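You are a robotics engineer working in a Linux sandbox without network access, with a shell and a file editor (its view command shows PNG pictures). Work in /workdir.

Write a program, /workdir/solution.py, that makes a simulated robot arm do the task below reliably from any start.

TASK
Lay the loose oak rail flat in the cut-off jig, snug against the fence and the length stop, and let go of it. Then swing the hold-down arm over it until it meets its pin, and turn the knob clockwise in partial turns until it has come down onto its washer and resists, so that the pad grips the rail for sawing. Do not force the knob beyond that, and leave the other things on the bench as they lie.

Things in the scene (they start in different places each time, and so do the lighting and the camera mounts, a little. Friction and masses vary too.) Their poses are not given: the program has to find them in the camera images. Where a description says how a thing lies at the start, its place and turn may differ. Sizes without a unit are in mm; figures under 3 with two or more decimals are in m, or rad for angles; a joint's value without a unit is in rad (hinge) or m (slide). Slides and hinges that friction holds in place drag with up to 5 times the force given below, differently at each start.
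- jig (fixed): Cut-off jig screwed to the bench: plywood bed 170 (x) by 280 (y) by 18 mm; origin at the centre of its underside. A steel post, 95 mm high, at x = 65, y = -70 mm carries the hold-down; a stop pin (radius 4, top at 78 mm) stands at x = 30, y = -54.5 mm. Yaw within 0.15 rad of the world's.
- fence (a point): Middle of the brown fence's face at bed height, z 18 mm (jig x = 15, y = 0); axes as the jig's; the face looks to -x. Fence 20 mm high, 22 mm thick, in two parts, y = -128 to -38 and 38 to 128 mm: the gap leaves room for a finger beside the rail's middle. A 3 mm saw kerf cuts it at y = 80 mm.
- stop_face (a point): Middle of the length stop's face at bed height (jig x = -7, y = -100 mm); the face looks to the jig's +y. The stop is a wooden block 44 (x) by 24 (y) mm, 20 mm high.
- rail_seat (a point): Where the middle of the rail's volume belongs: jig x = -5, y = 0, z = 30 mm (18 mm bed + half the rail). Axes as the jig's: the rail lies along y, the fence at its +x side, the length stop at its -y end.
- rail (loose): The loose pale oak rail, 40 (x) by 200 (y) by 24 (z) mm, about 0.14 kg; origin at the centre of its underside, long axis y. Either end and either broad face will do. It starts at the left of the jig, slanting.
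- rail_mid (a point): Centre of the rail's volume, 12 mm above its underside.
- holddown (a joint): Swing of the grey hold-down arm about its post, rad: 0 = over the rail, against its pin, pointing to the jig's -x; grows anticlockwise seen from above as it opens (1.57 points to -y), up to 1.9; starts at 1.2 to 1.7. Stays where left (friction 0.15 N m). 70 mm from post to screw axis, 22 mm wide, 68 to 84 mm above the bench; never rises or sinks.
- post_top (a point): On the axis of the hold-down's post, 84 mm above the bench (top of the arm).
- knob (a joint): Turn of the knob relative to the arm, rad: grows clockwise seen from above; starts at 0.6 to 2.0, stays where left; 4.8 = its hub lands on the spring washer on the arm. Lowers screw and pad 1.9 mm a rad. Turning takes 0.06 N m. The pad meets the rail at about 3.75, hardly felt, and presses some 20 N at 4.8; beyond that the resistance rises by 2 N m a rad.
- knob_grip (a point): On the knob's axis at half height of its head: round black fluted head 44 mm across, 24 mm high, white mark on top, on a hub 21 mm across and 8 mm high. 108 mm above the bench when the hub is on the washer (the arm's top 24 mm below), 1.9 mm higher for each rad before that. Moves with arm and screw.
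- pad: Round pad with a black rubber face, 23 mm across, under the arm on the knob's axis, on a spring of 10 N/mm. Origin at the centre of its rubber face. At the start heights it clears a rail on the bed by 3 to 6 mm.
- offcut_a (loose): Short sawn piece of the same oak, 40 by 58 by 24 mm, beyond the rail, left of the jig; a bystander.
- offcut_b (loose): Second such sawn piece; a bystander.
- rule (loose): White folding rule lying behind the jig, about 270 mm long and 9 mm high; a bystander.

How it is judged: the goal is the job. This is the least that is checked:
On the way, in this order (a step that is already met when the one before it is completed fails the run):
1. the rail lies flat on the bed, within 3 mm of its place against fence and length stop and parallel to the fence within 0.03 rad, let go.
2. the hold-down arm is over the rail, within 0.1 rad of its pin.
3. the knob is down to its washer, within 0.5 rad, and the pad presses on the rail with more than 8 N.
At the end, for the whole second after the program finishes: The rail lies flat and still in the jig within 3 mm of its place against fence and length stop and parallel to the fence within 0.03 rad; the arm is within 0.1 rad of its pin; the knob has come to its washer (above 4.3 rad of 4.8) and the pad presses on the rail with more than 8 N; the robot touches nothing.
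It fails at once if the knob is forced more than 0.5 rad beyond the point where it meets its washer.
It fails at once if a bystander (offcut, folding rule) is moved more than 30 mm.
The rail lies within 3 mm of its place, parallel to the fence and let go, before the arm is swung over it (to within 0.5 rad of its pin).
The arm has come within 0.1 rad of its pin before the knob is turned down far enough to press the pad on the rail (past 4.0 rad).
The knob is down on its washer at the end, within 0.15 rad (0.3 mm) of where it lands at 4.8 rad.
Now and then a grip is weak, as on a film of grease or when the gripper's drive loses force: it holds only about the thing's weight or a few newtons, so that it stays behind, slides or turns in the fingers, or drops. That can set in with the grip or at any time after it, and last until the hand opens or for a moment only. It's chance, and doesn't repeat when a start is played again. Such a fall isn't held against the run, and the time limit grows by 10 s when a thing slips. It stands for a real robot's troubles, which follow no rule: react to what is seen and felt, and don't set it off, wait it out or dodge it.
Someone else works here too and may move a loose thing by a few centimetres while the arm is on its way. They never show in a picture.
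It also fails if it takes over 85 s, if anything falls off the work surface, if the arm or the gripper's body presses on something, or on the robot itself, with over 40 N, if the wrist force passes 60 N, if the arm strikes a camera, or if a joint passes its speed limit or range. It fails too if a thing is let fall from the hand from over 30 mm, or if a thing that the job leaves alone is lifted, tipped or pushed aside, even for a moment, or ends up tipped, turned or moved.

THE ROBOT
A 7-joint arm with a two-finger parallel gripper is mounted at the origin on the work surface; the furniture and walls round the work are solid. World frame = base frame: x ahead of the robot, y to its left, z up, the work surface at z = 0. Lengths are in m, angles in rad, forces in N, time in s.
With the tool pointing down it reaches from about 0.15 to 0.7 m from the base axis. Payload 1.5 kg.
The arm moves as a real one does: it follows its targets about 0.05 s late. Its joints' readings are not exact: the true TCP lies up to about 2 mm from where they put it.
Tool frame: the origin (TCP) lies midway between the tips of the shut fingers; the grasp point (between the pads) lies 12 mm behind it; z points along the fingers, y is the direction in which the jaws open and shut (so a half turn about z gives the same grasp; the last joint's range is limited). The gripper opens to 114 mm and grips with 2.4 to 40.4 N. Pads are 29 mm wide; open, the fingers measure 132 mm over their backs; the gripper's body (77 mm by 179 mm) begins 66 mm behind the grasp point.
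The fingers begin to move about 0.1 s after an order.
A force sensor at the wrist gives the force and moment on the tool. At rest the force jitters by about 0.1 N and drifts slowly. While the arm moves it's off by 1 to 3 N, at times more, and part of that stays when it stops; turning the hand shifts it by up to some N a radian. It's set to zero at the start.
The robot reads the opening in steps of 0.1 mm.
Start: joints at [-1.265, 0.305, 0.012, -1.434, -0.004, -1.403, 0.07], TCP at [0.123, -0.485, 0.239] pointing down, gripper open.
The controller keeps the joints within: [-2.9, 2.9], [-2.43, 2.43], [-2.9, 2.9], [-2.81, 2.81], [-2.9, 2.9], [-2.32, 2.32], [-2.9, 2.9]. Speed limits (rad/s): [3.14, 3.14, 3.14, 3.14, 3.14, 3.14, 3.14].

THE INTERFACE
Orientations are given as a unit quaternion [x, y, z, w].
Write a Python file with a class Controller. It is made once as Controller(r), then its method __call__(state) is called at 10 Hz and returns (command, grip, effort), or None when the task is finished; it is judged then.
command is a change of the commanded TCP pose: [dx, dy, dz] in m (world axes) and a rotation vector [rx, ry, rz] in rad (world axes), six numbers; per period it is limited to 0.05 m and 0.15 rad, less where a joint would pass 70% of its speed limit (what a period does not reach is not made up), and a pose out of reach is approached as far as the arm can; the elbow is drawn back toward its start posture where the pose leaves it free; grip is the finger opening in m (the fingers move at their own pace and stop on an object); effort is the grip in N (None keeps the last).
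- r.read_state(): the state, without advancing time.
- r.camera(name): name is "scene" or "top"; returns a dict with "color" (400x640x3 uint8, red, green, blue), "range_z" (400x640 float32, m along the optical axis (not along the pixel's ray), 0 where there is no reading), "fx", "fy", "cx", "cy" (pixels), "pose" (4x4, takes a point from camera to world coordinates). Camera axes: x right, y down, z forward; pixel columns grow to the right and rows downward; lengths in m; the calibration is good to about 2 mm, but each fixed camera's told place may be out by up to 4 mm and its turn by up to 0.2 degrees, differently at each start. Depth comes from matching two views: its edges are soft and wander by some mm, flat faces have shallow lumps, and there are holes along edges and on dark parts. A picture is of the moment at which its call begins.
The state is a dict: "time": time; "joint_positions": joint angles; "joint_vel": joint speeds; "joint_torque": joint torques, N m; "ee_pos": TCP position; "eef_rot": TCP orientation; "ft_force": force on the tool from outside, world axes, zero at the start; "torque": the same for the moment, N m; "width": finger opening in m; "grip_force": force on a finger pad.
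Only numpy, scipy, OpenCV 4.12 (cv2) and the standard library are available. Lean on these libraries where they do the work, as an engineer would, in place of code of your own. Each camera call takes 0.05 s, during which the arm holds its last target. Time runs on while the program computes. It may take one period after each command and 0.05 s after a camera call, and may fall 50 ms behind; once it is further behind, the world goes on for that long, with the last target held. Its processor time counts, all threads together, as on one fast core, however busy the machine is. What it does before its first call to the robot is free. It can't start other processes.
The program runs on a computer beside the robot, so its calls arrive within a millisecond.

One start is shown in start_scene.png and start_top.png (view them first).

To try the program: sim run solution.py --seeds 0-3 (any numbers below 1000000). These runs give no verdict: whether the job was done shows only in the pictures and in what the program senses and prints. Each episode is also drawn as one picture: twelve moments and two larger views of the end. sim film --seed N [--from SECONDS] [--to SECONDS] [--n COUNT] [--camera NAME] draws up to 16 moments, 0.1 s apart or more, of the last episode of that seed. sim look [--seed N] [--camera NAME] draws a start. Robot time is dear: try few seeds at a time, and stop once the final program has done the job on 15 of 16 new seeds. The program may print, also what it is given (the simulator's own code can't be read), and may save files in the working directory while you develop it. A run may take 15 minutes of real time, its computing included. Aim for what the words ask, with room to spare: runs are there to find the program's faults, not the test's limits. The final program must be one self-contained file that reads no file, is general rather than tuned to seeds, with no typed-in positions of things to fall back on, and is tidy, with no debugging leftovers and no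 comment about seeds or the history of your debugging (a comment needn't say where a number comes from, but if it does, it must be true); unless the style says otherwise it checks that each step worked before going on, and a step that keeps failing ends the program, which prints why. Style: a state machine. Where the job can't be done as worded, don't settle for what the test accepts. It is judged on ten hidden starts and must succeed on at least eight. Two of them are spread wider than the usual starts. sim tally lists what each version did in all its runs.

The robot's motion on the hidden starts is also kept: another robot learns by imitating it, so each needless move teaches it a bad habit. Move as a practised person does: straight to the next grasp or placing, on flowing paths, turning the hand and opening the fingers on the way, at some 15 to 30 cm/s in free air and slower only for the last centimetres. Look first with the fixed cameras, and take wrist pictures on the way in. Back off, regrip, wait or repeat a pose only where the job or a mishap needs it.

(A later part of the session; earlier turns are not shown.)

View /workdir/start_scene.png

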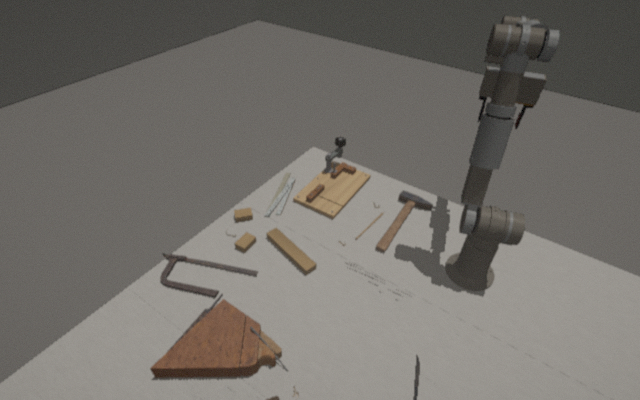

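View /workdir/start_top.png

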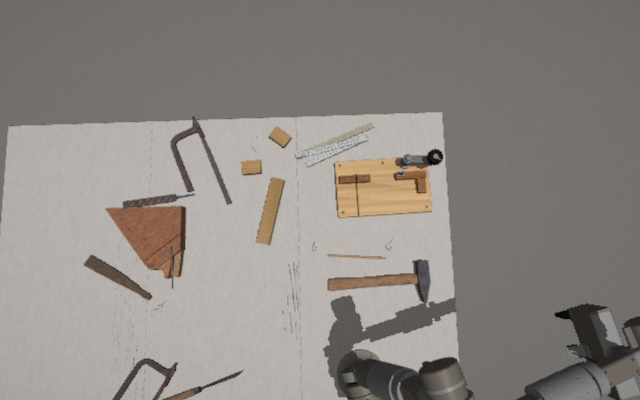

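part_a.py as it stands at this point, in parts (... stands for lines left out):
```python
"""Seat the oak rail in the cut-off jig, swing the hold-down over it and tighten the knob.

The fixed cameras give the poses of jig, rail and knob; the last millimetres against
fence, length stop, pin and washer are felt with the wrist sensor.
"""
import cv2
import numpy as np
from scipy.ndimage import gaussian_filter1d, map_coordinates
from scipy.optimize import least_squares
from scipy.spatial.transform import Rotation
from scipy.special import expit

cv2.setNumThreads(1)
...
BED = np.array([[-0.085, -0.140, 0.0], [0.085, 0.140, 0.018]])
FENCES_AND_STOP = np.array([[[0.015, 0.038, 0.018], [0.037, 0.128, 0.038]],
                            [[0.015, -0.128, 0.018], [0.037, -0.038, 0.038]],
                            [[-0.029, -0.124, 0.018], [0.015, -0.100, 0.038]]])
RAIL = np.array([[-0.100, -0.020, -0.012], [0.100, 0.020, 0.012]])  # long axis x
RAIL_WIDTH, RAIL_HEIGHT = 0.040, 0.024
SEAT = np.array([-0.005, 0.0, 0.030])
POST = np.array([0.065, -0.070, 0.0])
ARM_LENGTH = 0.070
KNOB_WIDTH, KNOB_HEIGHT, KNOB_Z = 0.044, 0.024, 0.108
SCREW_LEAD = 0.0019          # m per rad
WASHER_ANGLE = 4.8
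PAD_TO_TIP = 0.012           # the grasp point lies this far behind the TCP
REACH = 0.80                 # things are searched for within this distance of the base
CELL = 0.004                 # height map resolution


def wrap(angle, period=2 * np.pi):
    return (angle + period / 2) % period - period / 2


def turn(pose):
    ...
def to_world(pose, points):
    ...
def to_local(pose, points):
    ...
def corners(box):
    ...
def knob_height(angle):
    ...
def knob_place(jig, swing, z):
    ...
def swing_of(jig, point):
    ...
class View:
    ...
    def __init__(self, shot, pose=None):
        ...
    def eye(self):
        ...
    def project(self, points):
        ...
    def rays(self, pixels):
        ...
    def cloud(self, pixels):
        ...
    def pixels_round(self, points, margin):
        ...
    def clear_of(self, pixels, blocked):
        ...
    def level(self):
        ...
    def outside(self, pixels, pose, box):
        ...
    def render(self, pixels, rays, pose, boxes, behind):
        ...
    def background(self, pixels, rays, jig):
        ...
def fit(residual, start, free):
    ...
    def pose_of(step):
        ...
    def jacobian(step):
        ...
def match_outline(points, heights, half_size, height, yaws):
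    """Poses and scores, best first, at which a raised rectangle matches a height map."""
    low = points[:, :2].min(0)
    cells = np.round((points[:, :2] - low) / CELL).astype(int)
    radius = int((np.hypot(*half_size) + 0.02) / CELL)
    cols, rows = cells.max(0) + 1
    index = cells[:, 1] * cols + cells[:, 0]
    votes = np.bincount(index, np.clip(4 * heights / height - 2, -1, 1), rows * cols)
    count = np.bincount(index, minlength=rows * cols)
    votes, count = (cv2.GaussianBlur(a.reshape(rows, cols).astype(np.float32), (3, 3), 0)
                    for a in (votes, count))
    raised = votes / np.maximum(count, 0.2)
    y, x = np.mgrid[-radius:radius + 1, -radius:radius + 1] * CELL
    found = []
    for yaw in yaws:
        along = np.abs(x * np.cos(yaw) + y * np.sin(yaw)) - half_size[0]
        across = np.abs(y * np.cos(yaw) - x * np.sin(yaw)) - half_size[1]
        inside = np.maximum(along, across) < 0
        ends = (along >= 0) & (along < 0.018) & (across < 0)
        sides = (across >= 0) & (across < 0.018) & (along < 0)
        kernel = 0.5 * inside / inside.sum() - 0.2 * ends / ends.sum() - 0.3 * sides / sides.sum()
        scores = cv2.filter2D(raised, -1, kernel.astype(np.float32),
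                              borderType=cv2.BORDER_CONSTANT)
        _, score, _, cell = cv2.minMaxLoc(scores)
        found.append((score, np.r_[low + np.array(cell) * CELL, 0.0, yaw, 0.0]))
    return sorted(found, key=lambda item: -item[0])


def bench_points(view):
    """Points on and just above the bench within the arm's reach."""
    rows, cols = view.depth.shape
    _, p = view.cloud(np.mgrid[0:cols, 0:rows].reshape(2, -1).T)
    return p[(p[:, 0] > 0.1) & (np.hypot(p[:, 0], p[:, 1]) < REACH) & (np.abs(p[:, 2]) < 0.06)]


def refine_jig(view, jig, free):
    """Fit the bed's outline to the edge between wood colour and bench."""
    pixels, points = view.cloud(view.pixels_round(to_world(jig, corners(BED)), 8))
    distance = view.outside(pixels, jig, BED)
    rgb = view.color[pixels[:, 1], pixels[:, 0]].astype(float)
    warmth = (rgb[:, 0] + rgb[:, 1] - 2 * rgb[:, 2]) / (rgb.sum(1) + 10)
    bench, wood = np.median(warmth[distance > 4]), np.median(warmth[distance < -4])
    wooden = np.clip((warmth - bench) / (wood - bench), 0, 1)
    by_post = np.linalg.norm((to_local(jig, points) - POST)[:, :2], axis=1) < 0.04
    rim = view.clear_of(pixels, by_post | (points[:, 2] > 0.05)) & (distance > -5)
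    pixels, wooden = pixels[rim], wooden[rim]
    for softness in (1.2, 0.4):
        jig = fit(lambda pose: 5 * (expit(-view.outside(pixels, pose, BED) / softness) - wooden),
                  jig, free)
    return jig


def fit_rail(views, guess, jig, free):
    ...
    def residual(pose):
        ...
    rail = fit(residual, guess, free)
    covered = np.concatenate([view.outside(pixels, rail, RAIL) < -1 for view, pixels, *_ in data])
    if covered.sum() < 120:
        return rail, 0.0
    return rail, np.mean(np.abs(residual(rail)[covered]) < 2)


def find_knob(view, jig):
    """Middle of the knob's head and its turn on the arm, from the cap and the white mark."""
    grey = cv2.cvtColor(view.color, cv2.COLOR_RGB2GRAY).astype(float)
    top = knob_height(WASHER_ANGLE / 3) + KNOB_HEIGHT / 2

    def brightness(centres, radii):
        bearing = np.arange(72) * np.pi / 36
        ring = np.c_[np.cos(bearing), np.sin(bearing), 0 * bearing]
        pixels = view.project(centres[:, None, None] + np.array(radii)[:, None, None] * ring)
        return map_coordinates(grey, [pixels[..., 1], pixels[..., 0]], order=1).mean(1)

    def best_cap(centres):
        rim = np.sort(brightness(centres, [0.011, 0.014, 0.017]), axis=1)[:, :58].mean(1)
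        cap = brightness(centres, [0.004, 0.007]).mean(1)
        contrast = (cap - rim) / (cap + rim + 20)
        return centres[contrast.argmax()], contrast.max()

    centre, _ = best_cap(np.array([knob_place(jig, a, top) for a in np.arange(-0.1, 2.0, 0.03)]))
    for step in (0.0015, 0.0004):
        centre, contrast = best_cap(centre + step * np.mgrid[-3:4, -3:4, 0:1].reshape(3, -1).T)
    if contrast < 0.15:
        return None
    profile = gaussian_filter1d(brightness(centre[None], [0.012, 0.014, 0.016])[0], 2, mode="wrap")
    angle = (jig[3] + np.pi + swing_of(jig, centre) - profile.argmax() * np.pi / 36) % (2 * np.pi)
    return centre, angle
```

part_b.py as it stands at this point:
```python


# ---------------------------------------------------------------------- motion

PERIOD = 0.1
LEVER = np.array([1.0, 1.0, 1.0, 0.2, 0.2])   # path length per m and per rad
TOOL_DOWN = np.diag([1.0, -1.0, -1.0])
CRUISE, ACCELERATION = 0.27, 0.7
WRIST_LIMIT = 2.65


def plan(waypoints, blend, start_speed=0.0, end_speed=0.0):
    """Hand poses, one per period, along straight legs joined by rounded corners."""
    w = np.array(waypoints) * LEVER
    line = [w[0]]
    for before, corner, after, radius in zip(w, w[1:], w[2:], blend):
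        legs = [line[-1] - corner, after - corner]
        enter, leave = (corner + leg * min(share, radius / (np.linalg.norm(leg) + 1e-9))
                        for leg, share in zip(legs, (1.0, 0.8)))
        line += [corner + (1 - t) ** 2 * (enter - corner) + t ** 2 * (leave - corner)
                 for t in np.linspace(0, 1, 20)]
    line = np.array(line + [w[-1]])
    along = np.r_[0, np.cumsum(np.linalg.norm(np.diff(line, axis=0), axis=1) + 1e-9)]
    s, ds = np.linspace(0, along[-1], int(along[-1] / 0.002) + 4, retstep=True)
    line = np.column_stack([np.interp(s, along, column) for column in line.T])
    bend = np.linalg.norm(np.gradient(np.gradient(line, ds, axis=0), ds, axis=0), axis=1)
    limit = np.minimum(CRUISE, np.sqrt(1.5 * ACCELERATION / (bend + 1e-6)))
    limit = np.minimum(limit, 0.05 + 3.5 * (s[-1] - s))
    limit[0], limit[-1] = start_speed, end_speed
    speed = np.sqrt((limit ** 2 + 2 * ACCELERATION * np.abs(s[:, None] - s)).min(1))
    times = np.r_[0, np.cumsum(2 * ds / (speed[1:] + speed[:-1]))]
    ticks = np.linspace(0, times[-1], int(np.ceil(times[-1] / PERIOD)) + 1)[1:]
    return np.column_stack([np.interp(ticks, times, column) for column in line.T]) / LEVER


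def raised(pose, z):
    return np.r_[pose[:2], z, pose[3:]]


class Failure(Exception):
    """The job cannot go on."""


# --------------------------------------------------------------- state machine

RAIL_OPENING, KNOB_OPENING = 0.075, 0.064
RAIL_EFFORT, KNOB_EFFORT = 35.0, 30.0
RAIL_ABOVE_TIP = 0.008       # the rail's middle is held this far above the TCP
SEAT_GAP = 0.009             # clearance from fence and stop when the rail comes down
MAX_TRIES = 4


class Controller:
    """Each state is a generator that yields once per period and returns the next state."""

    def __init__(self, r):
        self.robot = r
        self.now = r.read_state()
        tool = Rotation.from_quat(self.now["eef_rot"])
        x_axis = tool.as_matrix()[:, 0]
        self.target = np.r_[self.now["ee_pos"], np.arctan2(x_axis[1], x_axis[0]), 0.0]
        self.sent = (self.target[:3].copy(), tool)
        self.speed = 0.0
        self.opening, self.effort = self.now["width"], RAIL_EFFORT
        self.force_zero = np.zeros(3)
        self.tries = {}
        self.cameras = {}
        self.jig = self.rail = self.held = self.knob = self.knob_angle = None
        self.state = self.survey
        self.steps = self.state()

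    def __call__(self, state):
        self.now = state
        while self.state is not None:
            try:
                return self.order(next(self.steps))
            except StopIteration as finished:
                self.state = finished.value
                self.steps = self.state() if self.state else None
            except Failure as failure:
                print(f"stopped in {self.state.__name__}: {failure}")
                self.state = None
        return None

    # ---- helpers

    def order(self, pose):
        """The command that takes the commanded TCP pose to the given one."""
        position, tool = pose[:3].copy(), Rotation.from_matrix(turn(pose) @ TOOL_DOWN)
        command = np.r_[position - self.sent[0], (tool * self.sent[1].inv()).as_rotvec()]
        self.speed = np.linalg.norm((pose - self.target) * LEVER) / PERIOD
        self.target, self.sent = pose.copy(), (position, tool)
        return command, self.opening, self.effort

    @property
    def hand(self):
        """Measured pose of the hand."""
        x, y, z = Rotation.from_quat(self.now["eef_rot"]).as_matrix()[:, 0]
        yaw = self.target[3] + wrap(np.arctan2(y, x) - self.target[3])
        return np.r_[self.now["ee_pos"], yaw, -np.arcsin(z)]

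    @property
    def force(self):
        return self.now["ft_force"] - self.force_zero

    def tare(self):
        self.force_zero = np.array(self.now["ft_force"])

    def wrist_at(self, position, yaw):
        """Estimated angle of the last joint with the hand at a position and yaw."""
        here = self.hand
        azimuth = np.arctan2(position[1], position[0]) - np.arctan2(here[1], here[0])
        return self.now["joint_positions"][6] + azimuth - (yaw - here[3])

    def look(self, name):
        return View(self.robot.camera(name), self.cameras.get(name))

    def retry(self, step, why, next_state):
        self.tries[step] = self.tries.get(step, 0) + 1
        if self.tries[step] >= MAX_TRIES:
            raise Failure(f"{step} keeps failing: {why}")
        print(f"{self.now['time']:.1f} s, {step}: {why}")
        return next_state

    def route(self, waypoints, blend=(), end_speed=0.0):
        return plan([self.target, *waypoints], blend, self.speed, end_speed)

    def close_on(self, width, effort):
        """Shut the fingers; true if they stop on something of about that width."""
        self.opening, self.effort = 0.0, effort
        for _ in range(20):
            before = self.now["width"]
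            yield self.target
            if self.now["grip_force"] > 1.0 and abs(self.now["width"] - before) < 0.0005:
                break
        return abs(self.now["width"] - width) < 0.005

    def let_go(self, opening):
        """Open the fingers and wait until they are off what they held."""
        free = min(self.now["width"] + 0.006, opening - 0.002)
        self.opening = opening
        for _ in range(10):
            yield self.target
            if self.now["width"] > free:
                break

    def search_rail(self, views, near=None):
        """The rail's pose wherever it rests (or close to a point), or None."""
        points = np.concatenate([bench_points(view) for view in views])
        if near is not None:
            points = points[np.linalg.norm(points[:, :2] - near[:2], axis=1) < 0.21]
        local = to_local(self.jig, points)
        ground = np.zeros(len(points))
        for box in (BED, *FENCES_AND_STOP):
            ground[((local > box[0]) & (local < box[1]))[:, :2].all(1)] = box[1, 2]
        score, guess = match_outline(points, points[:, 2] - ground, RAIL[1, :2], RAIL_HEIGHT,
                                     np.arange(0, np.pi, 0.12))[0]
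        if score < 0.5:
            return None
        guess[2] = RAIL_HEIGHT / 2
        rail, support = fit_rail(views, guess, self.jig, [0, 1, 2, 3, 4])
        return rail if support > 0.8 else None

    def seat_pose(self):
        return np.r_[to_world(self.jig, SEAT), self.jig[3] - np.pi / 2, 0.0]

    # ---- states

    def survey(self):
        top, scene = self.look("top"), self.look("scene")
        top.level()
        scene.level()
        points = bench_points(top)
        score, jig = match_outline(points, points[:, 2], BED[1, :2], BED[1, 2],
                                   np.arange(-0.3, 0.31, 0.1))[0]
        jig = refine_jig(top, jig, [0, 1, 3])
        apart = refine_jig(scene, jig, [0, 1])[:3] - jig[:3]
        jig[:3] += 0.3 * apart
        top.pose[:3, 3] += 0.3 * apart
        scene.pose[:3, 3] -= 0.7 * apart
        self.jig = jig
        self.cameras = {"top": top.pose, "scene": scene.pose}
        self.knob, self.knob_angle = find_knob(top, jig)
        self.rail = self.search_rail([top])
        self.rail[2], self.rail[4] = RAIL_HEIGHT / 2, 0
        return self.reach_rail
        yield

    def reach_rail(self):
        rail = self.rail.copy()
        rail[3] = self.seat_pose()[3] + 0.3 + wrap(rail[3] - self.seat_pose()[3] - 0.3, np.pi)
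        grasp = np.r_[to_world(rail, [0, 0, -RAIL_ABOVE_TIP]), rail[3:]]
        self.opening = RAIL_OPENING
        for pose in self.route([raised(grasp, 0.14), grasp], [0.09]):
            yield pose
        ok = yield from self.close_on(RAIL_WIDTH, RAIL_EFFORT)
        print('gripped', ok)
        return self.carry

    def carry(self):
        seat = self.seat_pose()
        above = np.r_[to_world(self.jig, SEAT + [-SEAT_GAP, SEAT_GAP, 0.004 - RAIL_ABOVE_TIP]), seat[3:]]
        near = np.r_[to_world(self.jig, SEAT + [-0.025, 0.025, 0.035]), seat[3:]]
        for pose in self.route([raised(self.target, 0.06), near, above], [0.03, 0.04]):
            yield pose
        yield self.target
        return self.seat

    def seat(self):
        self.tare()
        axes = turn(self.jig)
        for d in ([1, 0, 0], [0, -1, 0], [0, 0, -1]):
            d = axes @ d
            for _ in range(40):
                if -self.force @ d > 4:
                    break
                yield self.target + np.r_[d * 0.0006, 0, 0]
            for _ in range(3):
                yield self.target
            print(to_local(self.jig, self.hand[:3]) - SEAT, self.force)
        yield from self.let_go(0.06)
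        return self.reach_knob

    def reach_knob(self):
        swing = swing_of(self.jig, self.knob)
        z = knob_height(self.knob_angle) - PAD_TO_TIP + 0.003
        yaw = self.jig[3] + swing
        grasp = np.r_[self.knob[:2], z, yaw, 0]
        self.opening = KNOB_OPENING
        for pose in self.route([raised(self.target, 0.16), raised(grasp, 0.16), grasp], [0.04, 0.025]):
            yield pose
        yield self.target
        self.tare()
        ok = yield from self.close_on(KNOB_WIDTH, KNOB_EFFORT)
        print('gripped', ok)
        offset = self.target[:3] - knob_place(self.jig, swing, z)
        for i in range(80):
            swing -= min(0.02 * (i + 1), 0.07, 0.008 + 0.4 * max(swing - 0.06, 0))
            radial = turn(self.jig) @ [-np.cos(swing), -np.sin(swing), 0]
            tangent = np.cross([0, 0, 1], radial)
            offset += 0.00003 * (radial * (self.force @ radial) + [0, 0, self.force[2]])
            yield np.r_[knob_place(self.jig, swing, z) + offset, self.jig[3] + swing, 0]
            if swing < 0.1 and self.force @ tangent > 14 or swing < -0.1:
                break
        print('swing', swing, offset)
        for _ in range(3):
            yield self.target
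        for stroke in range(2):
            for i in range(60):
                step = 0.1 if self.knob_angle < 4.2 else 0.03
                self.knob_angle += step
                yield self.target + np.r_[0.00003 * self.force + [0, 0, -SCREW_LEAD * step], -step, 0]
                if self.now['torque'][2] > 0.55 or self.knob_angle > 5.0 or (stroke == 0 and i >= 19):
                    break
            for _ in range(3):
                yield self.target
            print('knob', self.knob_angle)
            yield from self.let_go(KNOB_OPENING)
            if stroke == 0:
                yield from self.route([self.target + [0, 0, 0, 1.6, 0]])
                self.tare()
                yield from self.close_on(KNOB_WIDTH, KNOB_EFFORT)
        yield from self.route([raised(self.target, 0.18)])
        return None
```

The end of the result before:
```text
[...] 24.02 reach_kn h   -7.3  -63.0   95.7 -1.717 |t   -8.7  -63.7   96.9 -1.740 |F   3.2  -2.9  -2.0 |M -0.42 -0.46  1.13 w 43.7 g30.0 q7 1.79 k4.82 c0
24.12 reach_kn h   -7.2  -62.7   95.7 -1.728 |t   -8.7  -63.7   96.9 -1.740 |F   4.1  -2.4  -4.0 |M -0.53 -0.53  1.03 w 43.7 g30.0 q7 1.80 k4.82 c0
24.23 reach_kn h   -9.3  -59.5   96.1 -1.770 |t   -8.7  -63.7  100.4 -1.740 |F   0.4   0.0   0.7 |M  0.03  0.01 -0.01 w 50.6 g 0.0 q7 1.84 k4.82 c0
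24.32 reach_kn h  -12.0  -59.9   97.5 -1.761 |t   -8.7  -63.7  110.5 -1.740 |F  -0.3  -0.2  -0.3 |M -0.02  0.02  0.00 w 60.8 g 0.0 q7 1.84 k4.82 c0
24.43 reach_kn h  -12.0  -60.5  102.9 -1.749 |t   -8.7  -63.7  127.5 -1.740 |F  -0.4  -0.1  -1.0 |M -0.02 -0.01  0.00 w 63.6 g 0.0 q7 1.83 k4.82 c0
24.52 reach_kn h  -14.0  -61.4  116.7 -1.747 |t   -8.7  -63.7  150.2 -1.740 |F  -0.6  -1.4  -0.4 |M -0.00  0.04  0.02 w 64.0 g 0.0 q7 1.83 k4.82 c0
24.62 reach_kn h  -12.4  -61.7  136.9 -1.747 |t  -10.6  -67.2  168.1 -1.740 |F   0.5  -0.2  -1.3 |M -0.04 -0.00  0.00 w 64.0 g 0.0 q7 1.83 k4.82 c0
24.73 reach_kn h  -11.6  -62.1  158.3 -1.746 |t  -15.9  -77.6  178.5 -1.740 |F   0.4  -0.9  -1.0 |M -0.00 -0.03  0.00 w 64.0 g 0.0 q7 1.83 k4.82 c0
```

```bash
cd /workdir; python3 - <<'E'
s=open('part_a.py').read()
i=s.index("def bench_points(view):");j=s.index("def refine_jig")
s=s[:i]+'''def bench_points(view, near=None):
    """Points on and just above the bench, within the arm's reach or close to a place."""
    if near is None:
        rows, cols = view.depth.shape
        _, p = view.cloud(np.mgrid[0:cols, 0:rows].reshape(2, -1).T)
        wanted = (p[:, 0] > 0.1) & (np.hypot(p[:, 0], p[:, 1]) < REACH)
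    else:
        square = corners(np.array([[-NEARBY, -NEARBY, 0.0], [NEARBY, NEARBY, 0.0]]))
        _, p = view.cloud(view.pixels_round(square + np.r_[near[:2], 0.0], 1))
        wanted = np.linalg.norm(p[:, :2] - near[:2], axis=1) < NEARBY
    return p[wanted & (p[:, 2] > -0.02) & (p[:, 2] < 0.07)]


def ground_under(points, jig):
    """Height of the bench or the empty jig under each point."""
    local = to_local(jig, points)
    ground = np.zeros(len(points))
    for box in (BED, *FENCES_AND_STOP):
        ground[((local > box[0]) & (local < box[1]))[:, :2].all(1)] = box[1, 2]
    return ground


def locate_jig(top, scene):
    """The jig's pose, or None. Shifts the two cameras' poses so that they agree on it."""
    points = bench_points(top)
    score, jig = match_outline(points, points[:, 2], BED[1, :2], BED[1, 2],
                               np.arange(-0.3, 0.31, 0.1))
    if score < 0.55:
        return None
    jig = refine_jig(top, jig, [0, 1, 3])
    apart = refine_jig(scene, jig, [0, 1])[:3] - jig[:3]
    jig[:3] += 0.3 * apart
    top.pose[:3, 3] += 0.3 * apart
    scene.pose[:3, 3] -= 0.7 * apart
    return jig


'''+s[j:]
s=s.replace('"""Poses and scores, best first, at which a raised rectangle matches a height map."""','"""The best score (up to 1) and pose of a raised rectangle in a height map."""')
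s=s.replace("return sorted(found, key=lambda item: -item[0])","return max(found, key=lambda item: item[0])")
s=s.replace("CELL = 0.004 ","NEARBY = 0.22                # and again within this distance of where they last were\nCELL = 0.004 ")
i=s.index("def find_knob")
s=s[:i]+'''def locate_rail(views, jig, near=None):
    """The pose of the rail where it rests, flat or propped up at one end; or None."""
    points = np.concatenate([bench_points(view, near) for view in views])
    if len(points) < 500:
        return None
    score, rail = match_outline(points, points[:, 2] - ground_under(points, jig), RAIL[1, :2],
                                RAIL_HEIGHT, np.arange(0, np.pi, 0.12))
    if score < 0.58:
        return None
    local = to_local(rail, points)
    top = local[(np.abs(local[:, :2]) < 0.7 * RAIL[1, :2]).all(1)]
    slope, height = np.polyfit(top[:, 0], top[:, 2], 1)
    rail[2], rail[4] = height - RAIL_HEIGHT / 2, -np.arctan(slope)
    rail, support = fit_rail(views, rail, jig, [0, 1, 2, 3, 4])
    if support < 0.75:
        return None
    for level in (RAIL_HEIGHT / 2, SEAT[2]):
        if abs(rail[2] - level) < 0.005 and abs(rail[4]) < 0.06:
            rail[2], rail[4] = level, 0.0
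    return rail


'''+s[i:]
s=s.replace("def find_knob","def locate_knob").replace('''"""Middle of the knob's head and its turn on the arm, from the cap and the white mark."""''','''"""Swing of the hold-down and turn of the knob, from its cap and white mark; or None."""''')
i=s.index("    profile = gaussian")
s=s[:i]+'''    profile = gaussian_filter1d(brightness(centre[None], [0.012, 0.014, 0.016])[0], 2, mode="wrap")
    peak = np.maximum(profile - (profile.max() + np.median(profile)) / 2, 0)
    mark = np.arctan2(*(peak @ ring)[1::-1])
    swing = swing_of(jig, centre)
    return swing, (jig[3] + np.pi + swing - mark) % (2 * np.pi)
'''
s=s.replace('''
    def brightness(centres, radii):
        bearing = np.arange(72) * np.pi / 36
        ring = np.c_[np.cos(bearing), np.sin(bearing), 0 * bearing]
''','''    bearing = np.linspace(0, 2 * np.pi, 72, endpoint=False)
    ring = np.c_[np.cos(bearing), np.sin(bearing), np.zeros_like(bearing)]

    def brightness(centres, radii):
''')
s=s.replace('''"""
import cv2''','''"""
from collections import deque

import cv2''')
open('part_a.py','w').write(s)
E
cat > part_b.py <<'E'


# ---------------------------------------------------------------------- motion
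# A hand pose is (x, y, z, yaw, pitch) of the TCP; the jaws shut across its x axis.

PERIOD = 0.1
LEVER = np.array([1.0, 1.0, 1.0, 0.19, 0.19])   # path length per m and per rad
TOOL_DOWN = np.diag([1.0, -1.0, -1.0])
CRUISE, ACCELERATION = 0.27, 0.7
WRIST_RANGE = 2.65


def plan(waypoints, blend, start_speed, end_speed):
    """Hand poses, one per period, along straight legs joined by rounded corners."""
    w = np.array(waypoints) * LEVER
    line = [w[0]]
    for corner, after, radius in zip(w[1:], w[2:], blend):
        enter, leave = (leg * min(share, radius / (np.linalg.norm(leg) + 1e-9))
                        for leg, share in ((line[-1] - corner, 1.0), (after - corner, 0.8)))
        line += [corner + (1 - t) ** 2 * enter + t ** 2 * leave for t in np.linspace(0, 1, 20)]
    line = np.array(line + [w[-1]])
    along = np.r_[0, np.cumsum(np.linalg.norm(np.diff(line, axis=0), axis=1) + 1e-9)]
    s, ds = np.linspace(0, along[-1], int(along[-1] / 0.002) + 4, retstep=True)
    line = np.column_stack([np.interp(s, along, column) for column in line.T])
    bend = np.linalg.norm(np.gradient(np.gradient(line, ds, axis=0), ds, axis=0), axis=1)
    limit = np.minimum(CRUISE, np.sqrt(1.5 * ACCELERATION / (bend + 1e-6)))
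    limit = np.minimum(limit, 0.04 + 3.5 * (s[-1] - s))
    limit[0], limit[-1] = start_speed, end_speed
    speed = np.sqrt((limit ** 2 + 2 * ACCELERATION * np.abs(s[:, None] - s)).min(1))
    times = np.r_[0, np.cumsum(2 * ds / (speed[1:] + speed[:-1]))]
    ticks = np.linspace(0, times[-1], int(np.ceil(times[-1] / PERIOD)) + 1)[1:]
    return deque(np.column_stack([np.interp(ticks, times, column) for column in line.T]) / LEVER)


def at_height(pose, z):
    return np.r_[pose[:2], z, pose[3:]]


def hand_for(rail, held):
    """Hand pose that puts the rail at a pose, given its (along, up, pitch) in the hand."""
    hand = np.r_[rail[:4], rail[4] - held[2]]
    hand[:3] = to_world(hand, [-held[0], 0.0, -held[1]])
    return hand


def rail_in(hand, held):
    return np.r_[to_world(hand, [held[0], 0.0, held[1]]), hand[3], hand[4] + held[2]]


def held_in(hand, rail):
    along, _, up = to_local(hand, rail[:3])
    return np.array([along, up, rail[4] - hand[4]])


# --------------------------------------------------------------- state machine

RAIL_OPENING, KNOB_OPENING = 0.075, 0.064
RAIL_EFFORT, KNOB_EFFORT = 35.0, 30.0
RAIL_ABOVE_TIP = 0.007       # the rail's middle is held this far above the TCP
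KNOB_ABOVE_TIP = 0.009       # likewise the middle of the knob's head
CARRY_HEIGHT = 0.060         # of the TCP: the rail passes over offcuts and fence
CLEAR_HEIGHT = 0.150         # of the TCP: the fingers pass over the knob
SEAT_GAP = np.array([-0.009, 0.012, 0.003])   # where the rail starts to feel for its seat
BUMP = 10.0                  # N: an unplanned contact
PARTIAL_TURN = 2.2           # rad: the most the knob is turned in one grip
MAX_TRIES = 4


class Failure(Exception):
    """The job cannot go on."""


class Controller:
    """Each state is a generator: it yields a hand pose per period and returns the next state.

    survey > reach_rail > grip_rail > carry_rail > seat_rail > reach_knob > grip_knob >
    swing_arm > turn_knob (> regrip_knob > grip_knob > turn_knob) > release_knob > inspect.
    After a mishap: set_rail_down, find_rail or find_knob.
    """

    def __init__(self, r):
        self.robot = r
        self.now = r.read_state()
        tool = Rotation.from_quat(self.now["eef_rot"])
        x, y, _ = tool.as_matrix()[:, 0]
        self.target = np.r_[self.now["ee_pos"], np.arctan2(y, x), 0.0]
        self.step = np.zeros(5)              # last change of the target
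        self.trim = np.zeros(3)              # makes up for the arm's standing position error
        self.sent = (self.target[:3], tool)
        self.opening, self.effort = self.now["width"], RAIL_EFFORT
        self.forces = deque([np.zeros(3)], maxlen=6)
        self.force_zero = np.zeros(3)
        self.tries = {}
        self.cameras = {}
        self.jig = self.rail = self.held = self.swing = self.knob_angle = None
        self.at_pin = False
        self.knob_drag = 0.0
        self.state = self.survey
        self.steps = self.state()

    def __call__(self, state):
        self.now = state
        self.forces.append(state["ft_force"])
        while self.state is not None:
            try:
                return self.order(next(self.steps))
            except StopIteration as finished:
                self.state = finished.value
                self.steps = self.state() if self.state else None
            except Failure as failure:
                print(f"stopped in {self.state.__name__}: {failure}")
                self.state = None
        return None

    # ---- sensing

    @property
    def hand(self):
        """Measured pose of the hand."""
        x, y, z = Rotation.from_quat(self.now["eef_rot"]).as_matrix()[:, 0]
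        yaw = self.target[3] + wrap(np.arctan2(y, x) - self.target[3])
        return np.r_[self.now["ee_pos"], yaw, -np.arcsin(z)]

    @property
    def force(self):
        """Force on the hand in the jig's axes, since the last tare."""
        return (self.now["ft_force"] - self.force_zero) @ turn(self.jig)

    def tare(self):
        self.force_zero = np.median(self.forces, axis=0)

    def look(self, name):
        return View(self.robot.camera(name), self.cameras.get(name))

    def between_fingers(self, width):
        return abs(self.now["width"] - width) < 0.004

    def firm_on(self, width):
        return self.between_fingers(width) and self.now["grip_force"] > self.effort / 3

    def wrist_at(self, pose):
        """Estimated angle of the last joint with the hand at a pose."""
        here = self.hand
        azimuth = np.arctan2(pose[1], pose[0]) - np.arctan2(here[1], here[0])
        return self.now["joint_positions"][6] + azimuth - (pose[3] - here[3])

    def move_jig(self, offset):
        """Correct the jig's place, and the cameras' with it, by a felt offset in its axes."""
        shift = turn(self.jig) @ offset
        self.jig[:3] += shift
        for pose in self.cameras.values():
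            pose[:3, 3] += shift

    def seat(self, offset=0.0):
        """Pose of the rail in its seat, or offset from it, the way round that suits the hand."""
        rail = np.r_[to_world(self.jig, SEAT + offset), self.jig[3] + np.pi / 2, 0.0]
        rail[3] = self.target[3] + wrap(rail[3] - self.target[3], np.pi)
        wrist = self.wrist_at(rail)
        if abs(wrist) > WRIST_RANGE:
            rail[3] += np.sign(wrist) * np.pi
        return rail

    def rail_looks_seated(self):
        seat = self.seat()
        for names in (["scene"], ["scene", "top"]):
            rail, support = fit_rail([self.look(n) for n in names], seat, self.jig, [0, 1, 2, 3, 4])
            if support > 0.75 and np.all(np.abs(rail - seat) < [0.005, 0.005, 0.005, 0.04, 0.06]):
                return True
        return False

    # ---- acting

    def order(self, pose):
        """The command that takes the commanded TCP pose to the given one."""
        if self.state in (self.reach_rail, self.carry_rail, self.reach_knob):
            expected = self.target - self.step / 2      # the arm follows half a period late
            self.trim[:2] += 0.05 * (expected[:2] - self.now["ee_pos"][:2])
        position, tool = pose[:3] + self.trim, Rotation.from_matrix(turn(pose) @ TOOL_DOWN)
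        command = np.r_[position - self.sent[0], (tool * self.sent[1].inv()).as_rotvec()]
        self.step, self.target, self.sent = pose - self.target, pose.copy(), (position, tool)
        return command, self.opening, self.effort

    def route(self, waypoints, blend=(), end_speed=0.0):
        """Plan from the present target; a moving hand curves into the new path."""
        speed = np.linalg.norm(self.step * LEVER) / PERIOD
        if speed > 0.08:
            waypoints, blend = [self.target + 0.7 * self.step, *waypoints], [0.02, *blend]
        return plan([self.target, *waypoints], blend, speed, end_speed)

    def pushed(self, offset):
        """The target, moved in the jig's axes."""
        return self.target + np.r_[turn(self.jig) @ offset, 0.0, 0.0]

    def halt(self):
        """Stop pressing: aim at where the hand is."""
        yield np.r_[self.hand[:3], self.target[3:]]
        yield self.target

    def close_fingers(self, effort):
        self.opening, self.effort = 0.0, effort
        for periods in range(15):
            before = self.now["width"]
            yield self.target
            stopped = periods > 1 and abs(self.now["width"] - before) < 0.0005
            if stopped or self.now["grip_force"] > 0.8 * effort:
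                break

    def open_fingers(self, opening):
        """Open, and wait until the fingers are off what they held."""
        free = min(self.now["width"] + 0.006, opening - 0.002)
        self.opening = opening
        for _ in range(12):
            yield self.target
            if self.now["width"] > free:
                return
        raise Failure("the fingers do not open")

    def unwind(self):
        """Take the twist out of the wrist, which would spring round when the fingers open."""
        for _ in range(10):
            twist = self.now["torque"][2]
            if abs(twist) < 0.15:
                break
            yield np.r_[self.target[:3], self.hand[3] + twist / 80, 0.0]

    def retry(self, why, next_state):
        name = self.state.__name__
        self.tries[name] = self.tries.get(name, 0) + 1
        if self.tries[name] >= MAX_TRIES:
            raise Failure(f"{why}, for the {MAX_TRIES}th time")
        print(f"{self.now['time']:.1f} s, {name}: {why}")
        return next_state

    def rail_grasp(self):
        """Hand pose on the rail, as near its middle as the jig leaves room for the fingers."""
        rail = self.rail.copy()
        half_turns = np.ceil((self.wrist_at(rail) - WRIST_RANGE + 0.3) / np.pi)
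        rail[3] += half_turns * np.pi
        rail[4] *= (-1) ** half_turns
        fingers = np.array([[x, y, 0.0] for x in (-0.018, 0.0, 0.018)
                            for y in (-0.05, -0.038, -0.026, 0.026, 0.038, 0.05)])
        for along in sorted(np.arange(-0.06, 0.061, 0.01), key=abs):
            grasp = hand_for(rail, [along, RAIL_ABOVE_TIP, 0.0])
            floor = ground_under(to_world(grasp, fingers), self.jig).max() + 0.004
            if floor < grasp[2] + 0.008:
                return at_height(grasp, max(grasp[2], floor)), rail
        raise Failure("no room for the fingers beside the rail")

    # ---- states: the rail

    def survey(self):
        """Find jig, knob and rail while the arm is still out of the way."""
        top, scene = self.look("top"), self.look("scene")
        top.level()
        scene.level()
        self.jig = locate_jig(top, scene)
        if self.jig is not None:
            knob, self.rail = locate_knob(top, self.jig), locate_rail([top], self.jig)
            if knob is not None and self.rail is not None:
                self.swing, self.knob_angle = knob
                self.cameras = {"top": top.pose, "scene": scene.pose}
                return self.reach_rail
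        yield self.target
        return self.retry("jig, knob or rail not found", self.survey)

    def reach_rail(self):
        """Come down astride the rail, looking on the way in whether it still lies there."""
        grasp, self.rail = self.rail_grasp()
        self.opening = RAIL_OPENING
        over = min(0.14, max(self.target[2], grasp[2] + 0.04))
        poses = self.route([at_height(grasp, over), grasp], [0.09])
        looks = [height for height in (0.11, 0.05) if height < self.target[2] - grasp[2]]
        self.tare()
        while poses:
            yield poses.popleft()
            if self.force[2] > BUMP:
                yield from self.halt()
                return self.retry("the fingers came down on something", self.find_rail)
            if looks and np.linalg.norm(self.target[:3] - grasp[:3]) < looks[0]:
                looks.pop(0)
                view = self.look("scene")
                seen, support = fit_rail([view], self.rail, self.jig, [0, 1, 3])
                if support > 0.75 and np.all(np.abs(seen - self.rail)[[0, 1, 3]] < [0.006, 0.006, 0.06]):
                    continue
                seen = locate_rail([view], self.jig, self.rail)
                if seen is None:
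                    return self.retry("lost sight of the rail", self.find_rail)
                self.rail = seen
                return self.retry("the rail has moved", self.reach_rail)
        return self.grip_rail

    def grip_rail(self):
        yield from self.close_fingers(RAIL_EFFORT)
        if not self.between_fingers(RAIL_WIDTH):
            return self.retry("the fingers missed the rail", self.find_rail)
        if not self.firm_on(RAIL_WIDTH):
            yield from self.open_fingers(KNOB_OPENING)
            return self.retry("the grip is weak", self.grip_rail)
        self.held = held_in(self.hand, self.rail)
        off_seat = to_local(self.jig, self.rail[:3]) - SEAT
        if (np.all((off_seat > [-0.03, -0.004, -0.001]) & (off_seat < [0.004, 0.03, 0.001]))
                and abs(self.rail[3] - self.seat()[3]) < 0.05):
            self.tare()
            return self.seat_rail
        return self.carry_rail

    def path_to_seat(self, lift):
        """Over the bed, turned square early, and down toward the corner from its open side."""
        height = max(CARRY_HEIGHT, self.rail[2] + 0.03)
        start = at_height(self.target, height)
        near = at_height(hand_for(self.seat([-0.025, 0.03, 0.0]), self.held), height)
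        square = np.r_[0.2 * start[:3] + 0.8 * near[:3], near[3:]]
        end = hand_for(self.seat(SEAT_GAP), self.held)
        if lift:
            return self.route([start, square, near, end], [0.03, 0.04, 0.04], 0.03)
        return self.route([near, end], [0.04], 0.03)

    def carry_rail(self):
        """Carry the rail to the jig; see that it sits right after lifting and before landing."""
        poses = self.path_to_seat(lift=True)
        lifted = landing = False
        lift_height = self.target[2] + 0.03
        self.tare()
        while poses:
            yield poses.popleft()
            if not self.between_fingers(RAIL_WIDTH):
                self.rail = self.hand
                return self.retry("the rail slipped out", self.find_rail)
            if np.linalg.norm(self.force) > BUMP:
                yield from self.halt()
                self.rail = rail_in(self.hand, self.held)
                return self.retry("the rail struck something", self.set_rail_down)
            if not landing and np.linalg.norm(self.target[:2] - self.seat()[:2]) < 0.09:
                lifted = landing = True
                self.tare()
            elif not lifted and (self.hand[2] > lift_height or self.hand[2] > CARRY_HEIGHT - 0.01):
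                lifted = True
            else:
                continue
            expected = rail_in(self.hand, self.held)
            seen, support = fit_rail([self.look("scene")], expected, self.jig, [0, 1, 2, 4])
            slip = np.abs(held_in(self.hand, seen) - self.held)
            if support < 0.6 or slip[1] > 0.009 or slip[2] > 0.12:
                if landing:
                    self.rail = self.seat([-0.02, 0.025, 0.0])
                return self.retry("the rail has slipped in the fingers", self.set_rail_down)
            if landing and slip[0] > 0.006:
                self.held[0] = held_in(self.hand, seen)[0]
                poses = self.path_to_seat(lift=False)
        return self.seat_rail

    def seat_rail(self):
        """Slide the rail into the corner, pressing lightly, and let go of it there."""
        inward = np.array([1.0, -1.0, -1.0])
        gain, fastest = np.array([0.0005, 0.0005, 0.0004]), np.array([0.0025, 0.0025, 0.001])
        goal = hand_for(self.seat(), self.held)
        past = deque([to_local(self.jig, self.hand[:3])], maxlen=3)
        # One face at a time is pressed harder than the friction on the others can account for.
        for axis, face, push in ((0, "fence", [8.0, 4.0, 2.0]), (1, "length stop", [3.5, 10.0, 2.0])):
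            for _ in range(40):
                offset = np.clip(gain * (push + inward * self.force), -fastest, fastest)
                yield np.r_[self.pushed(inward * offset)[:3], goal[3:]]
                past.append(to_local(self.jig, self.hand[:3]))
                beyond = inward * (past[-1] - to_local(self.jig, goal[:3]))
                felt = (-inward[axis] * self.force[axis] > 0.7 * push[axis]
                        and abs(past[-1][axis] - past[0][axis]) < 0.0006)
                if felt or beyond.max() > 0.012 or not self.between_fingers(RAIL_WIDTH):
                    break
            if not felt or beyond[axis] < -0.010 or beyond[2] < -0.005:
                self.rail = self.seat()
                yield from self.halt()
                return self.retry(f"the rail did not come up against the {face}", self.find_rail)
        self.move_jig([beyond[0], 0.0, 0.0])
        self.rail = self.seat()
        yield self.pushed(np.clip(gain * ([2.0, 2.0, 1.0] * inward + self.force), -0.005, 0.005))
        yield from self.open_fingers(KNOB_OPENING)
        return self.reach_knob

    def set_rail_down(self):
        """Lay a badly held rail down at self.rail, to be gripped afresh."""
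        rail = np.r_[self.rail[:4], 0.0]
        underside = to_world(rail, np.mgrid[-0.1:0.11:0.02, -0.02:0.021:0.02, 0:1].reshape(3, -1).T)
        rail[2] = ground_under(underside, self.jig).max() + RAIL_HEIGHT / 2
        down = hand_for(rail, self.held)
        for pose in self.route([at_height(down, max(self.target[2], down[2])), down], [0.02]):
            if self.force[2] > BUMP / 2 or not self.between_fingers(RAIL_WIDTH):
                break
            yield pose
        yield from self.halt()
        return self.find_rail

    def find_rail(self):
        """Let go, rise and look for the rail; if the arm hides it, draw back and look again."""
        if self.now["width"] < RAIL_WIDTH - 0.004:
            self.opening = RAIL_OPENING
        else:
            yield from self.open_fingers(RAIL_OPENING)
        yield from self.route([np.r_[self.target[:2], CLEAR_HEIGHT, self.target[3], 0.0]])
        rail = locate_rail([self.look("scene"), self.look("top")], self.jig, self.rail)
        if rail is None:
            yield from self.route([self.aside()])
            rail = locate_rail([self.look("scene"), self.look("top")], self.jig)
        if rail is None:
            return self.retry("the rail is not to be seen", self.find_rail)
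        self.rail = rail
        return self.reach_rail

    def aside(self):
        """A hand pose to the right of the work from which the arm hides none of it."""
        place = to_world(self.jig, [-0.25, -0.25, 0.22])
        pose = np.r_[place, self.target[3], 0.0]
        pose[3] += self.wrist_at(pose) - np.clip(self.wrist_at(pose), -2.0, 2.0)
        return pose

    # ---- states: the hold-down

    def knob_pose(self, swing, yaw):
        z = knob_height(min(self.knob_angle, WASHER_ANGLE)) - KNOB_ABOVE_TIP
        return np.r_[knob_place(self.jig, swing, z), yaw, 0.0]

    def reach_knob(self):
        """Go over to the knob, jaws square to its way and the wrist wound back for turning."""
        grasp = self.knob_pose(self.swing, self.jig[3] + self.swing)
        grasp[3] += np.pi * np.floor((self.wrist_at(grasp) + WRIST_RANGE) / np.pi)
        waypoints, blend = [at_height(grasp, CLEAR_HEIGHT), grasp], [0.025]
        if self.target[2] < CARRY_HEIGHT:
            rising = at_height(self.target, CLEAR_HEIGHT)
            rising[3] += 0.25 * (grasp[3] - rising[3])
            waypoints = [at_height(self.target, CARRY_HEIGHT + 0.01), rising, *waypoints]
            blend = [0.02, 0.04, *blend]
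        self.opening = KNOB_OPENING
        for pose in self.route(waypoints, blend):
            yield pose
            if self.target[2] > CLEAR_HEIGHT - 0.002:
                self.tare()
            elif self.step[2] < 0 and self.force[2] > BUMP:
                yield from self.halt()
                return self.retry("the fingers came down on something", self.find_knob)
        if not self.rail_looks_seated():
            return self.retry("the rail is not in its seat", self.find_rail)
        return self.grip_knob

    def grip_knob(self):
        yield from self.close_fingers(KNOB_EFFORT)
        if not self.between_fingers(KNOB_WIDTH):
            return self.retry("the fingers missed the knob", self.find_knob)
        if not self.firm_on(KNOB_WIDTH):
            yield from self.open_fingers(KNOB_OPENING)
            return self.retry("the grip is weak", self.grip_knob)
        return self.turn_knob if self.at_pin else self.swing_arm

    def swing_arm(self):
        """Lead the knob round the post, the hand turning with the arm, until the pin stops it."""
        start = self.hand
        mark = self.knob_angle - self.swing + start[3]
        aim = first = swing_of(self.jig, start[:3])
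        past = deque([first], maxlen=4)
        rate = 0.0
        while True:
            rate = min(rate + 0.03, 0.1, 0.02 + 0.3 * max(past[-1] - 0.08, 0.0))
            aim -= rate
            yaw = start[3] + past[-1] - first - 1.5 * (rate - 0.02)
            yield np.r_[knob_place(self.jig, aim, start[2]), yaw, 0.0]
            past.append(swing_of(self.jig, self.hand[:3]))
            if not self.between_fingers(KNOB_WIDTH):
                yield from self.halt()
                return self.retry("the knob slipped out", self.find_knob)
            if past[-1] < 0.1 and past[-1] - aim > 0.1 and past[0] - past[-1] < 0.004:
                break
            if past[-1] - aim > 0.5 or past[-1] < -0.15:
                yield from self.halt()
                return self.retry("the arm did not come up against its pin", self.find_knob)
        self.move_jig([0.0, -ARM_LENGTH * past[-1], 0.0])
        self.swing, self.knob_angle, self.at_pin = 0.0, mark - self.hand[3], True
        return self.turn_knob

    def turn_knob(self):
        """One partial turn, sinking with the screw and slowing down ahead of the washer."""
        start, first = self.hand, self.knob_angle
        left = WASHER_ANGLE + 0.4 - first
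        room = min(PARTIAL_TURN, WRIST_RANGE - self.now["joint_positions"][6])
        stroke = left if left < room else min(room, left / 2 + 0.2, max(left - 1.0, 0.3))
        turned, rate, torques = 0.0, 0.0, []
        while turned < stroke:
            to_washer = WASHER_ANGLE - first - turned
            rate = min(rate + 0.045, 0.135, 0.02 + 0.5 * max(to_washer - 0.2, 0.0),
                       0.03 + 0.5 * (stroke - turned))
            turned += rate
            z = start[2] - SCREW_LEAD * min(turned, WASHER_ANGLE - first)
            yield np.r_[knob_place(self.jig, -0.02, z), start[3] - turned, 0.0]
            self.knob_angle = first + start[3] - self.hand[3]
            torque = self.now["torque"][2]
            if torque > (self.knob_drag + 0.2 if self.knob_drag else 0.5):
                if self.knob_angle > WASHER_ANGLE - 0.3:
                    return self.release_knob
                return self.retry("the knob resists too early", self.find_knob)
            if not self.firm_on(KNOB_WIDTH):
                return self.retry("the grip is weak", self.regrip_knob)
            torques.append(torque)
            if len(torques) > 5:
                self.knob_drag = max(self.knob_drag, np.median(torques), 0.06)
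        if stroke == left:
            return self.retry("the knob slips in the fingers", self.find_knob)
        self.knob_angle = first + turned
        return self.regrip_knob

    def regrip_knob(self):
        """Open and turn the hand back for the next partial turn."""
        yield from self.open_fingers(KNOB_OPENING)
        needed = min(PARTIAL_TURN, WASHER_ANGLE + 0.5 - self.knob_angle)
        wrist = self.now["joint_positions"][6]
        back = min(max(needed - (WRIST_RANGE - wrist), 1.0), WRIST_RANGE + wrist)
        poses = self.route([self.knob_pose(0.0, self.target[3] + back)])
        while poses:
            if len(poses) <= 2:
                self.opening = 0.0
            yield poses.popleft()
        return self.grip_knob

    def find_knob(self):
        """Let go, get out of the top camera's way and read the hold-down afresh."""
        yield from self.unwind()
        yield from self.open_fingers(KNOB_OPENING)
        up = at_height(self.target, max(self.target[2], CLEAR_HEIGHT + 0.02))
        beside = np.r_[to_world(self.jig, [-0.06, 0.12, CLEAR_HEIGHT + 0.02]), self.target[3], 0.0]
        beside[3] += self.wrist_at(beside) - np.clip(self.wrist_at(beside), -2.0, 0.0)
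        yield from self.route([up, beside], [0.025])
        knob = locate_knob(self.look("top"), self.jig)
        if knob is None:
            return self.retry("the knob is not to be seen", self.find_knob)
        (self.swing, self.knob_angle), self.at_pin = knob, False
        return self.reach_knob

    def release_knob(self):
        yield from self.unwind()
        if abs(swing_of(self.jig, self.hand[:3])) > 0.07:
            return self.retry("the arm has left its pin", self.find_knob)
        yield from self.open_fingers(KNOB_OPENING)
        return self.inspect

    def inspect(self):
        """Rise clear of the knob and see that the rail has stayed in its seat."""
        yield from self.route([at_height(self.target, CLEAR_HEIGHT + 0.01)])
        if not self.rail_looks_seated():
            raise Failure("the rail has left its seat under the pad")
        print("done: the rail is seated, the arm at its pin and the knob on its washer")
        return None
E
cat >> dev_tail.py <<'E'
_fr=fit_rail
def fit_rail(views,guess,jig,free):
    r,s=_fr(views,guess,jig,free)
    d=to_local(guess,r[:3])*1e3
    print('   fit',len(views),free,'d(mm along,across,up)',d.round(1),(r-guess)[3:].round(3),'sup',round(s,2))
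    return r,s
_c=Controller.__call__
def _call(s,st):
    a=s.state; out=_c(s,st)
    if s.state!=a: print(f"{st['time']:.1f} -> {s.state.__name__ if s.state else None}  hand",(to_local(s.jig,s.hand[:3])*1e3).round(1),'F',s.force.round(1),'Mz %.2f k %.2f sw %.2f drag %.2f'%(st['torque'][2],s.knob_angle,s.swing,s.knob_drag))
    return out
Controller.__call__=_call
E
cat part_a.py part_b.py dev_tail.py > dev.py; sim run dev.py --seeds 2-3
```

```text
seed 2: ran (26.77 s, 0.27 s of it while the program computed)
  peaks (forces smoothed over 0.04 s; joint_speed as a share of its limit): {'wrist_N': 9.06, 'joint_speed': 0.45}; upsets: ['rail was moved 19 mm at 3.4 s']
  printed:
       fit 1 [0, 1, 2, 3, 4] d(mm along,across,up) [ 0.6  1.  -0.7] [-0.032  0.011] sup 0.98
    0.0 -> reach_rail  hand [-339.4 -558.   238.3] F [0. 0. 0.] Mz -0.00 k 1.51 sw 1.65 drag 0.00
       fit 1 [0, 1, 3] d(mm along,across,up) [16.9  2.7  0. ] [-0.  0.] sup 0.99
       fit 1 [0, 1, 2, 3, 4] d(mm along,across,up) [ 2.7 -1.8 -0.2] [-0.033 -0.009] sup 0.99
    3.9 s, reach_rail: the rail has moved
       fit 1 [0, 1, 3] d(mm along,across,up) [-0.7  0.6  0. ] [0.007 0.   ] sup 0.97
    5.2 -> grip_rail  hand [-66.  255.6   6.4] F [-0.1 -0.6 -1.2] Mz -0.00 k 1.51 sw 1.65 drag 0.00
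    5.7 -> carry_rail  hand [-67.2 254.2   4.7] F [ 0.1 -0.  -0.2] Mz -0.01 k 1.51 sw 1.65 drag 0.00
       fit 1 [0, 1, 2, 4] d(mm along,across,up) [-0.9  0.6 -0.3] [0.    0.003] sup 0.96
       fit 1 [0, 1, 2, 4] d(mm along,across,up) [-0.2 -1.2  1.1] [ 0.   -0.01] sup 0.88
    8.0 -> seat_rail  hand [-15.2  12.7  27.9] F [-1.1 -1.3  0. ] Mz 0.01 k 1.51 sw 1.65 drag 0.00
    9.4 -> reach_knob  hand [-2.7 -9.9 22.8] F [-1.  -0.2  1.3] Mz -0.03 k 1.51 sw 1.65 drag 0.00
       fit 1 [0, 1, 2, 3, 4] d(mm along,across,up) [-1.2  2.   0. ] [-0.008  0.002] sup 0.99
    12.8 -> grip_knob  hand [  70.8 -138.5  107.4] F [-0.1 -0.5 -0.1] Mz 0.00 k 1.51 sw 1.65 drag 0.00
    13.2 -> swing_arm  hand [  72.5 -136.   104.5] F [ 1.9 -1.1 -1.8] Mz 0.00 k 1.51 sw 1.65 drag 0.00
    16.0 -> turn_knob  hand [ -4.1 -70.  104.4] F [ 1.3 -8.8 -3.3] Mz 0.07 k 1.59 sw 0.00 drag 0.00
    17.7 -> regrip_knob  hand [ -5.7 -70.9 100.5] F [ 0.2 -5.2 -1.1] Mz 0.07 k 3.61 sw 0.00 drag 0.10
    19.3 -> grip_knob  hand [ -4.2 -67.1 101.2] F [ 0.1 -0.7 -0.1] Mz 0.01 k 3.61 sw 0.00 drag 0.10
    19.5 -> turn_knob  hand [ -6.5 -68.2 101.3] F [-1.7 -1.3  0.6] Mz 0.01 k 3.61 sw 0.00 drag 0.10
    20.2 -> regrip_knob  hand [ -5.2 -67.6 100.2] F [ 2.3 -2.1 -5.6] Mz 0.11 k 4.23 sw 0.00 drag 0.11
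    21.7 -> grip_knob  hand [ -2.1 -65.9  99.7] F [-0.6 -1.1  0.5] Mz -0.00 k 4.23 sw 0.00 drag 0.11
    21.9 -> turn_knob  hand [ -6.  -69.8  99.8] F [-1.4 -2.6  0.3] Mz -0.01 k 4.23 sw 0.00 drag 0.11
    23.4 -> release_knob  hand [ -5.6 -69.2  98.9] F [ 0.3 -6.1 -6.7] Mz 0.47 k 4.79 sw 0.00 drag 0.13
    24.6 -> inspect  hand [ -4.2 -63.6  98.6] F [-0.  -2.4 -0.9] Mz 0.00 k 4.79 sw 0.00 drag 0.13
       fit 1 [0, 1, 2, 3, 4] d(mm along,across,up) [ 0.1 -1.6  0. ] [-0.005 -0.003] sup 0.97
    done: the rail is seated, the arm at its pin and the knob on its washer
    /workdir/data/log_14322802.pkl
    25.4 -> None  hand [ -4.3 -65.8 159.3] F [-0.1 -0.6 -0. ] Mz 0.00 k 4.79 sw 0.00 drag 0.13
seed 3: ran (24.16 s, 0.26 s of it while the program computed)
  peaks (forces smoothed over 0.04 s; joint_speed as a share of its limit): {'wrist_N': 11.99, 'joint_speed': 0.46}; upsets: ['rail was moved 25 mm at 2.6 s']
  printed:
       fit 1 [0, 1, 2, 3, 4] d(mm along,across,up) [0.2 0.2 0.1] [-0.04   0.015] sup 0.99
    0.0 -> reach_rail  hand [-403.4 -405.2  238.3] F [0. 0. 0.] Mz -0.01 k 1.49 sw 1.32 drag 0.00
       fit 1 [0, 1, 3] d(mm along,across,up) [-22.5  17.6   0. ] [-0.027  0.   ] sup 0.99
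       fit 1 [0, 1, 2, 3, 4] d(mm along,across,up) [ 1.2 -2.4 -0.1] [-0.067 -0.007] sup 0.99
    3.6 s, reach_rail: the rail has moved
       fit 1 [0, 1, 3] d(mm along,across,up) [ 0. -1.  0.] [0.006 0.   ] sup 0.99
    4.9 -> grip_rail  hand [-162.9  352.9    6.8] F [ 0.4 -0.1 -0.4] Mz 0.00 k 1.49 sw 1.32 drag 0.00
    5.4 -> carry_rail  hand [-164.9  352.3    4.9] F [-0.2 -0.  -0. ] Mz -0.00 k 1.49 sw 1.32 drag 0.00
       fit 1 [0, 1, 2, 4] d(mm along,across,up) [2.4 2.7 2.3] [ 0.    -0.029] sup 0.94
       fit 1 [0, 1, 2, 4] d(mm along,across,up) [0.3 0.  0.9] [0.    0.005] sup 0.9
    8.0 -> seat_rail  hand [-14.8  16.5  27.7] F [-1.   0.2  0.7] Mz -0.01 k 1.49 sw 1.32 drag 0.00
    9.2 -> reach_knob  hand [-2.1 -2.  25.7] F [ 0.9 -0.1  1.7] Mz 0.00 k 1.49 sw 1.32 drag 0.00
       fit 1 [0, 1, 2, 3, 4] d(mm along,across,up) [ 2.7  1.4 -1.5] [-0.001  0.01 ] sup 0.97
    12.3 -> grip_knob  hand [  47.8 -137.5  107.6] F [ 0.1 -0.5  0.4] Mz 0.01 k 1.49 sw 1.32 drag 0.00
    12.7 -> swing_arm  hand [  49.3 -136.1  104.4] F [ 0.5 -0.8 -1.1] Mz 0.00 k 1.49 sw 1.32 drag 0.00
    15.3 -> turn_knob  hand [ -4.  -70.  104.2] F [-0.7 -9.7  0.2] Mz 0.07 k 1.55 sw 0.00 drag 0.00
    17.0 -> regrip_knob  hand [ -5.8 -71.  100.4] F [ 0.5 -3.5  0.2] Mz 0.08 k 3.59 sw 0.00 drag 0.09
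    18.5 -> grip_knob  hand [ -3.1 -69.1 101.1] F [ 0.9 -0.6  0.2] Mz 0.01 k 3.59 sw 0.00 drag 0.09
    18.7 -> turn_knob  hand [ -5.7 -69.4 101.3] F [-0.4 -1.2 -0.5] Mz 0.02 k 3.59 sw 0.00 drag 0.09
    20.8 -> release_knob  hand [ -4.3 -69.2  99.1] F [ 0.2 -5.8 -3.4] Mz 0.45 k 4.82 sw 0.00 drag 0.13
    22.0 -> inspect  hand [ -2.8 -63.3  99.7] F [-0.1 -1.4 -0. ] Mz -0.09 k 4.82 sw 0.00 drag 0.13
       fit 1 [0, 1, 2, 3, 4] d(mm along,across,up) [-3.1 -1.3 -1.7] [-0.008  0.004] sup 0.97
    done: the rail is seated, the arm at its pin and the knob on its washer
    /workdir/data/log_14317712.pkl
    22.8 -> None  hand [ -4.4 -67.  159.2] F [ 0.4 -0.4 -0. ] Mz 0.01 k 4.82 sw 0.00 drag 0.13
seed 2 drawn, picture: /workdir/pics/film_11_2.png
seed 3 drawn, picture: /workdir/pics/film_11_3.png
2 run
```

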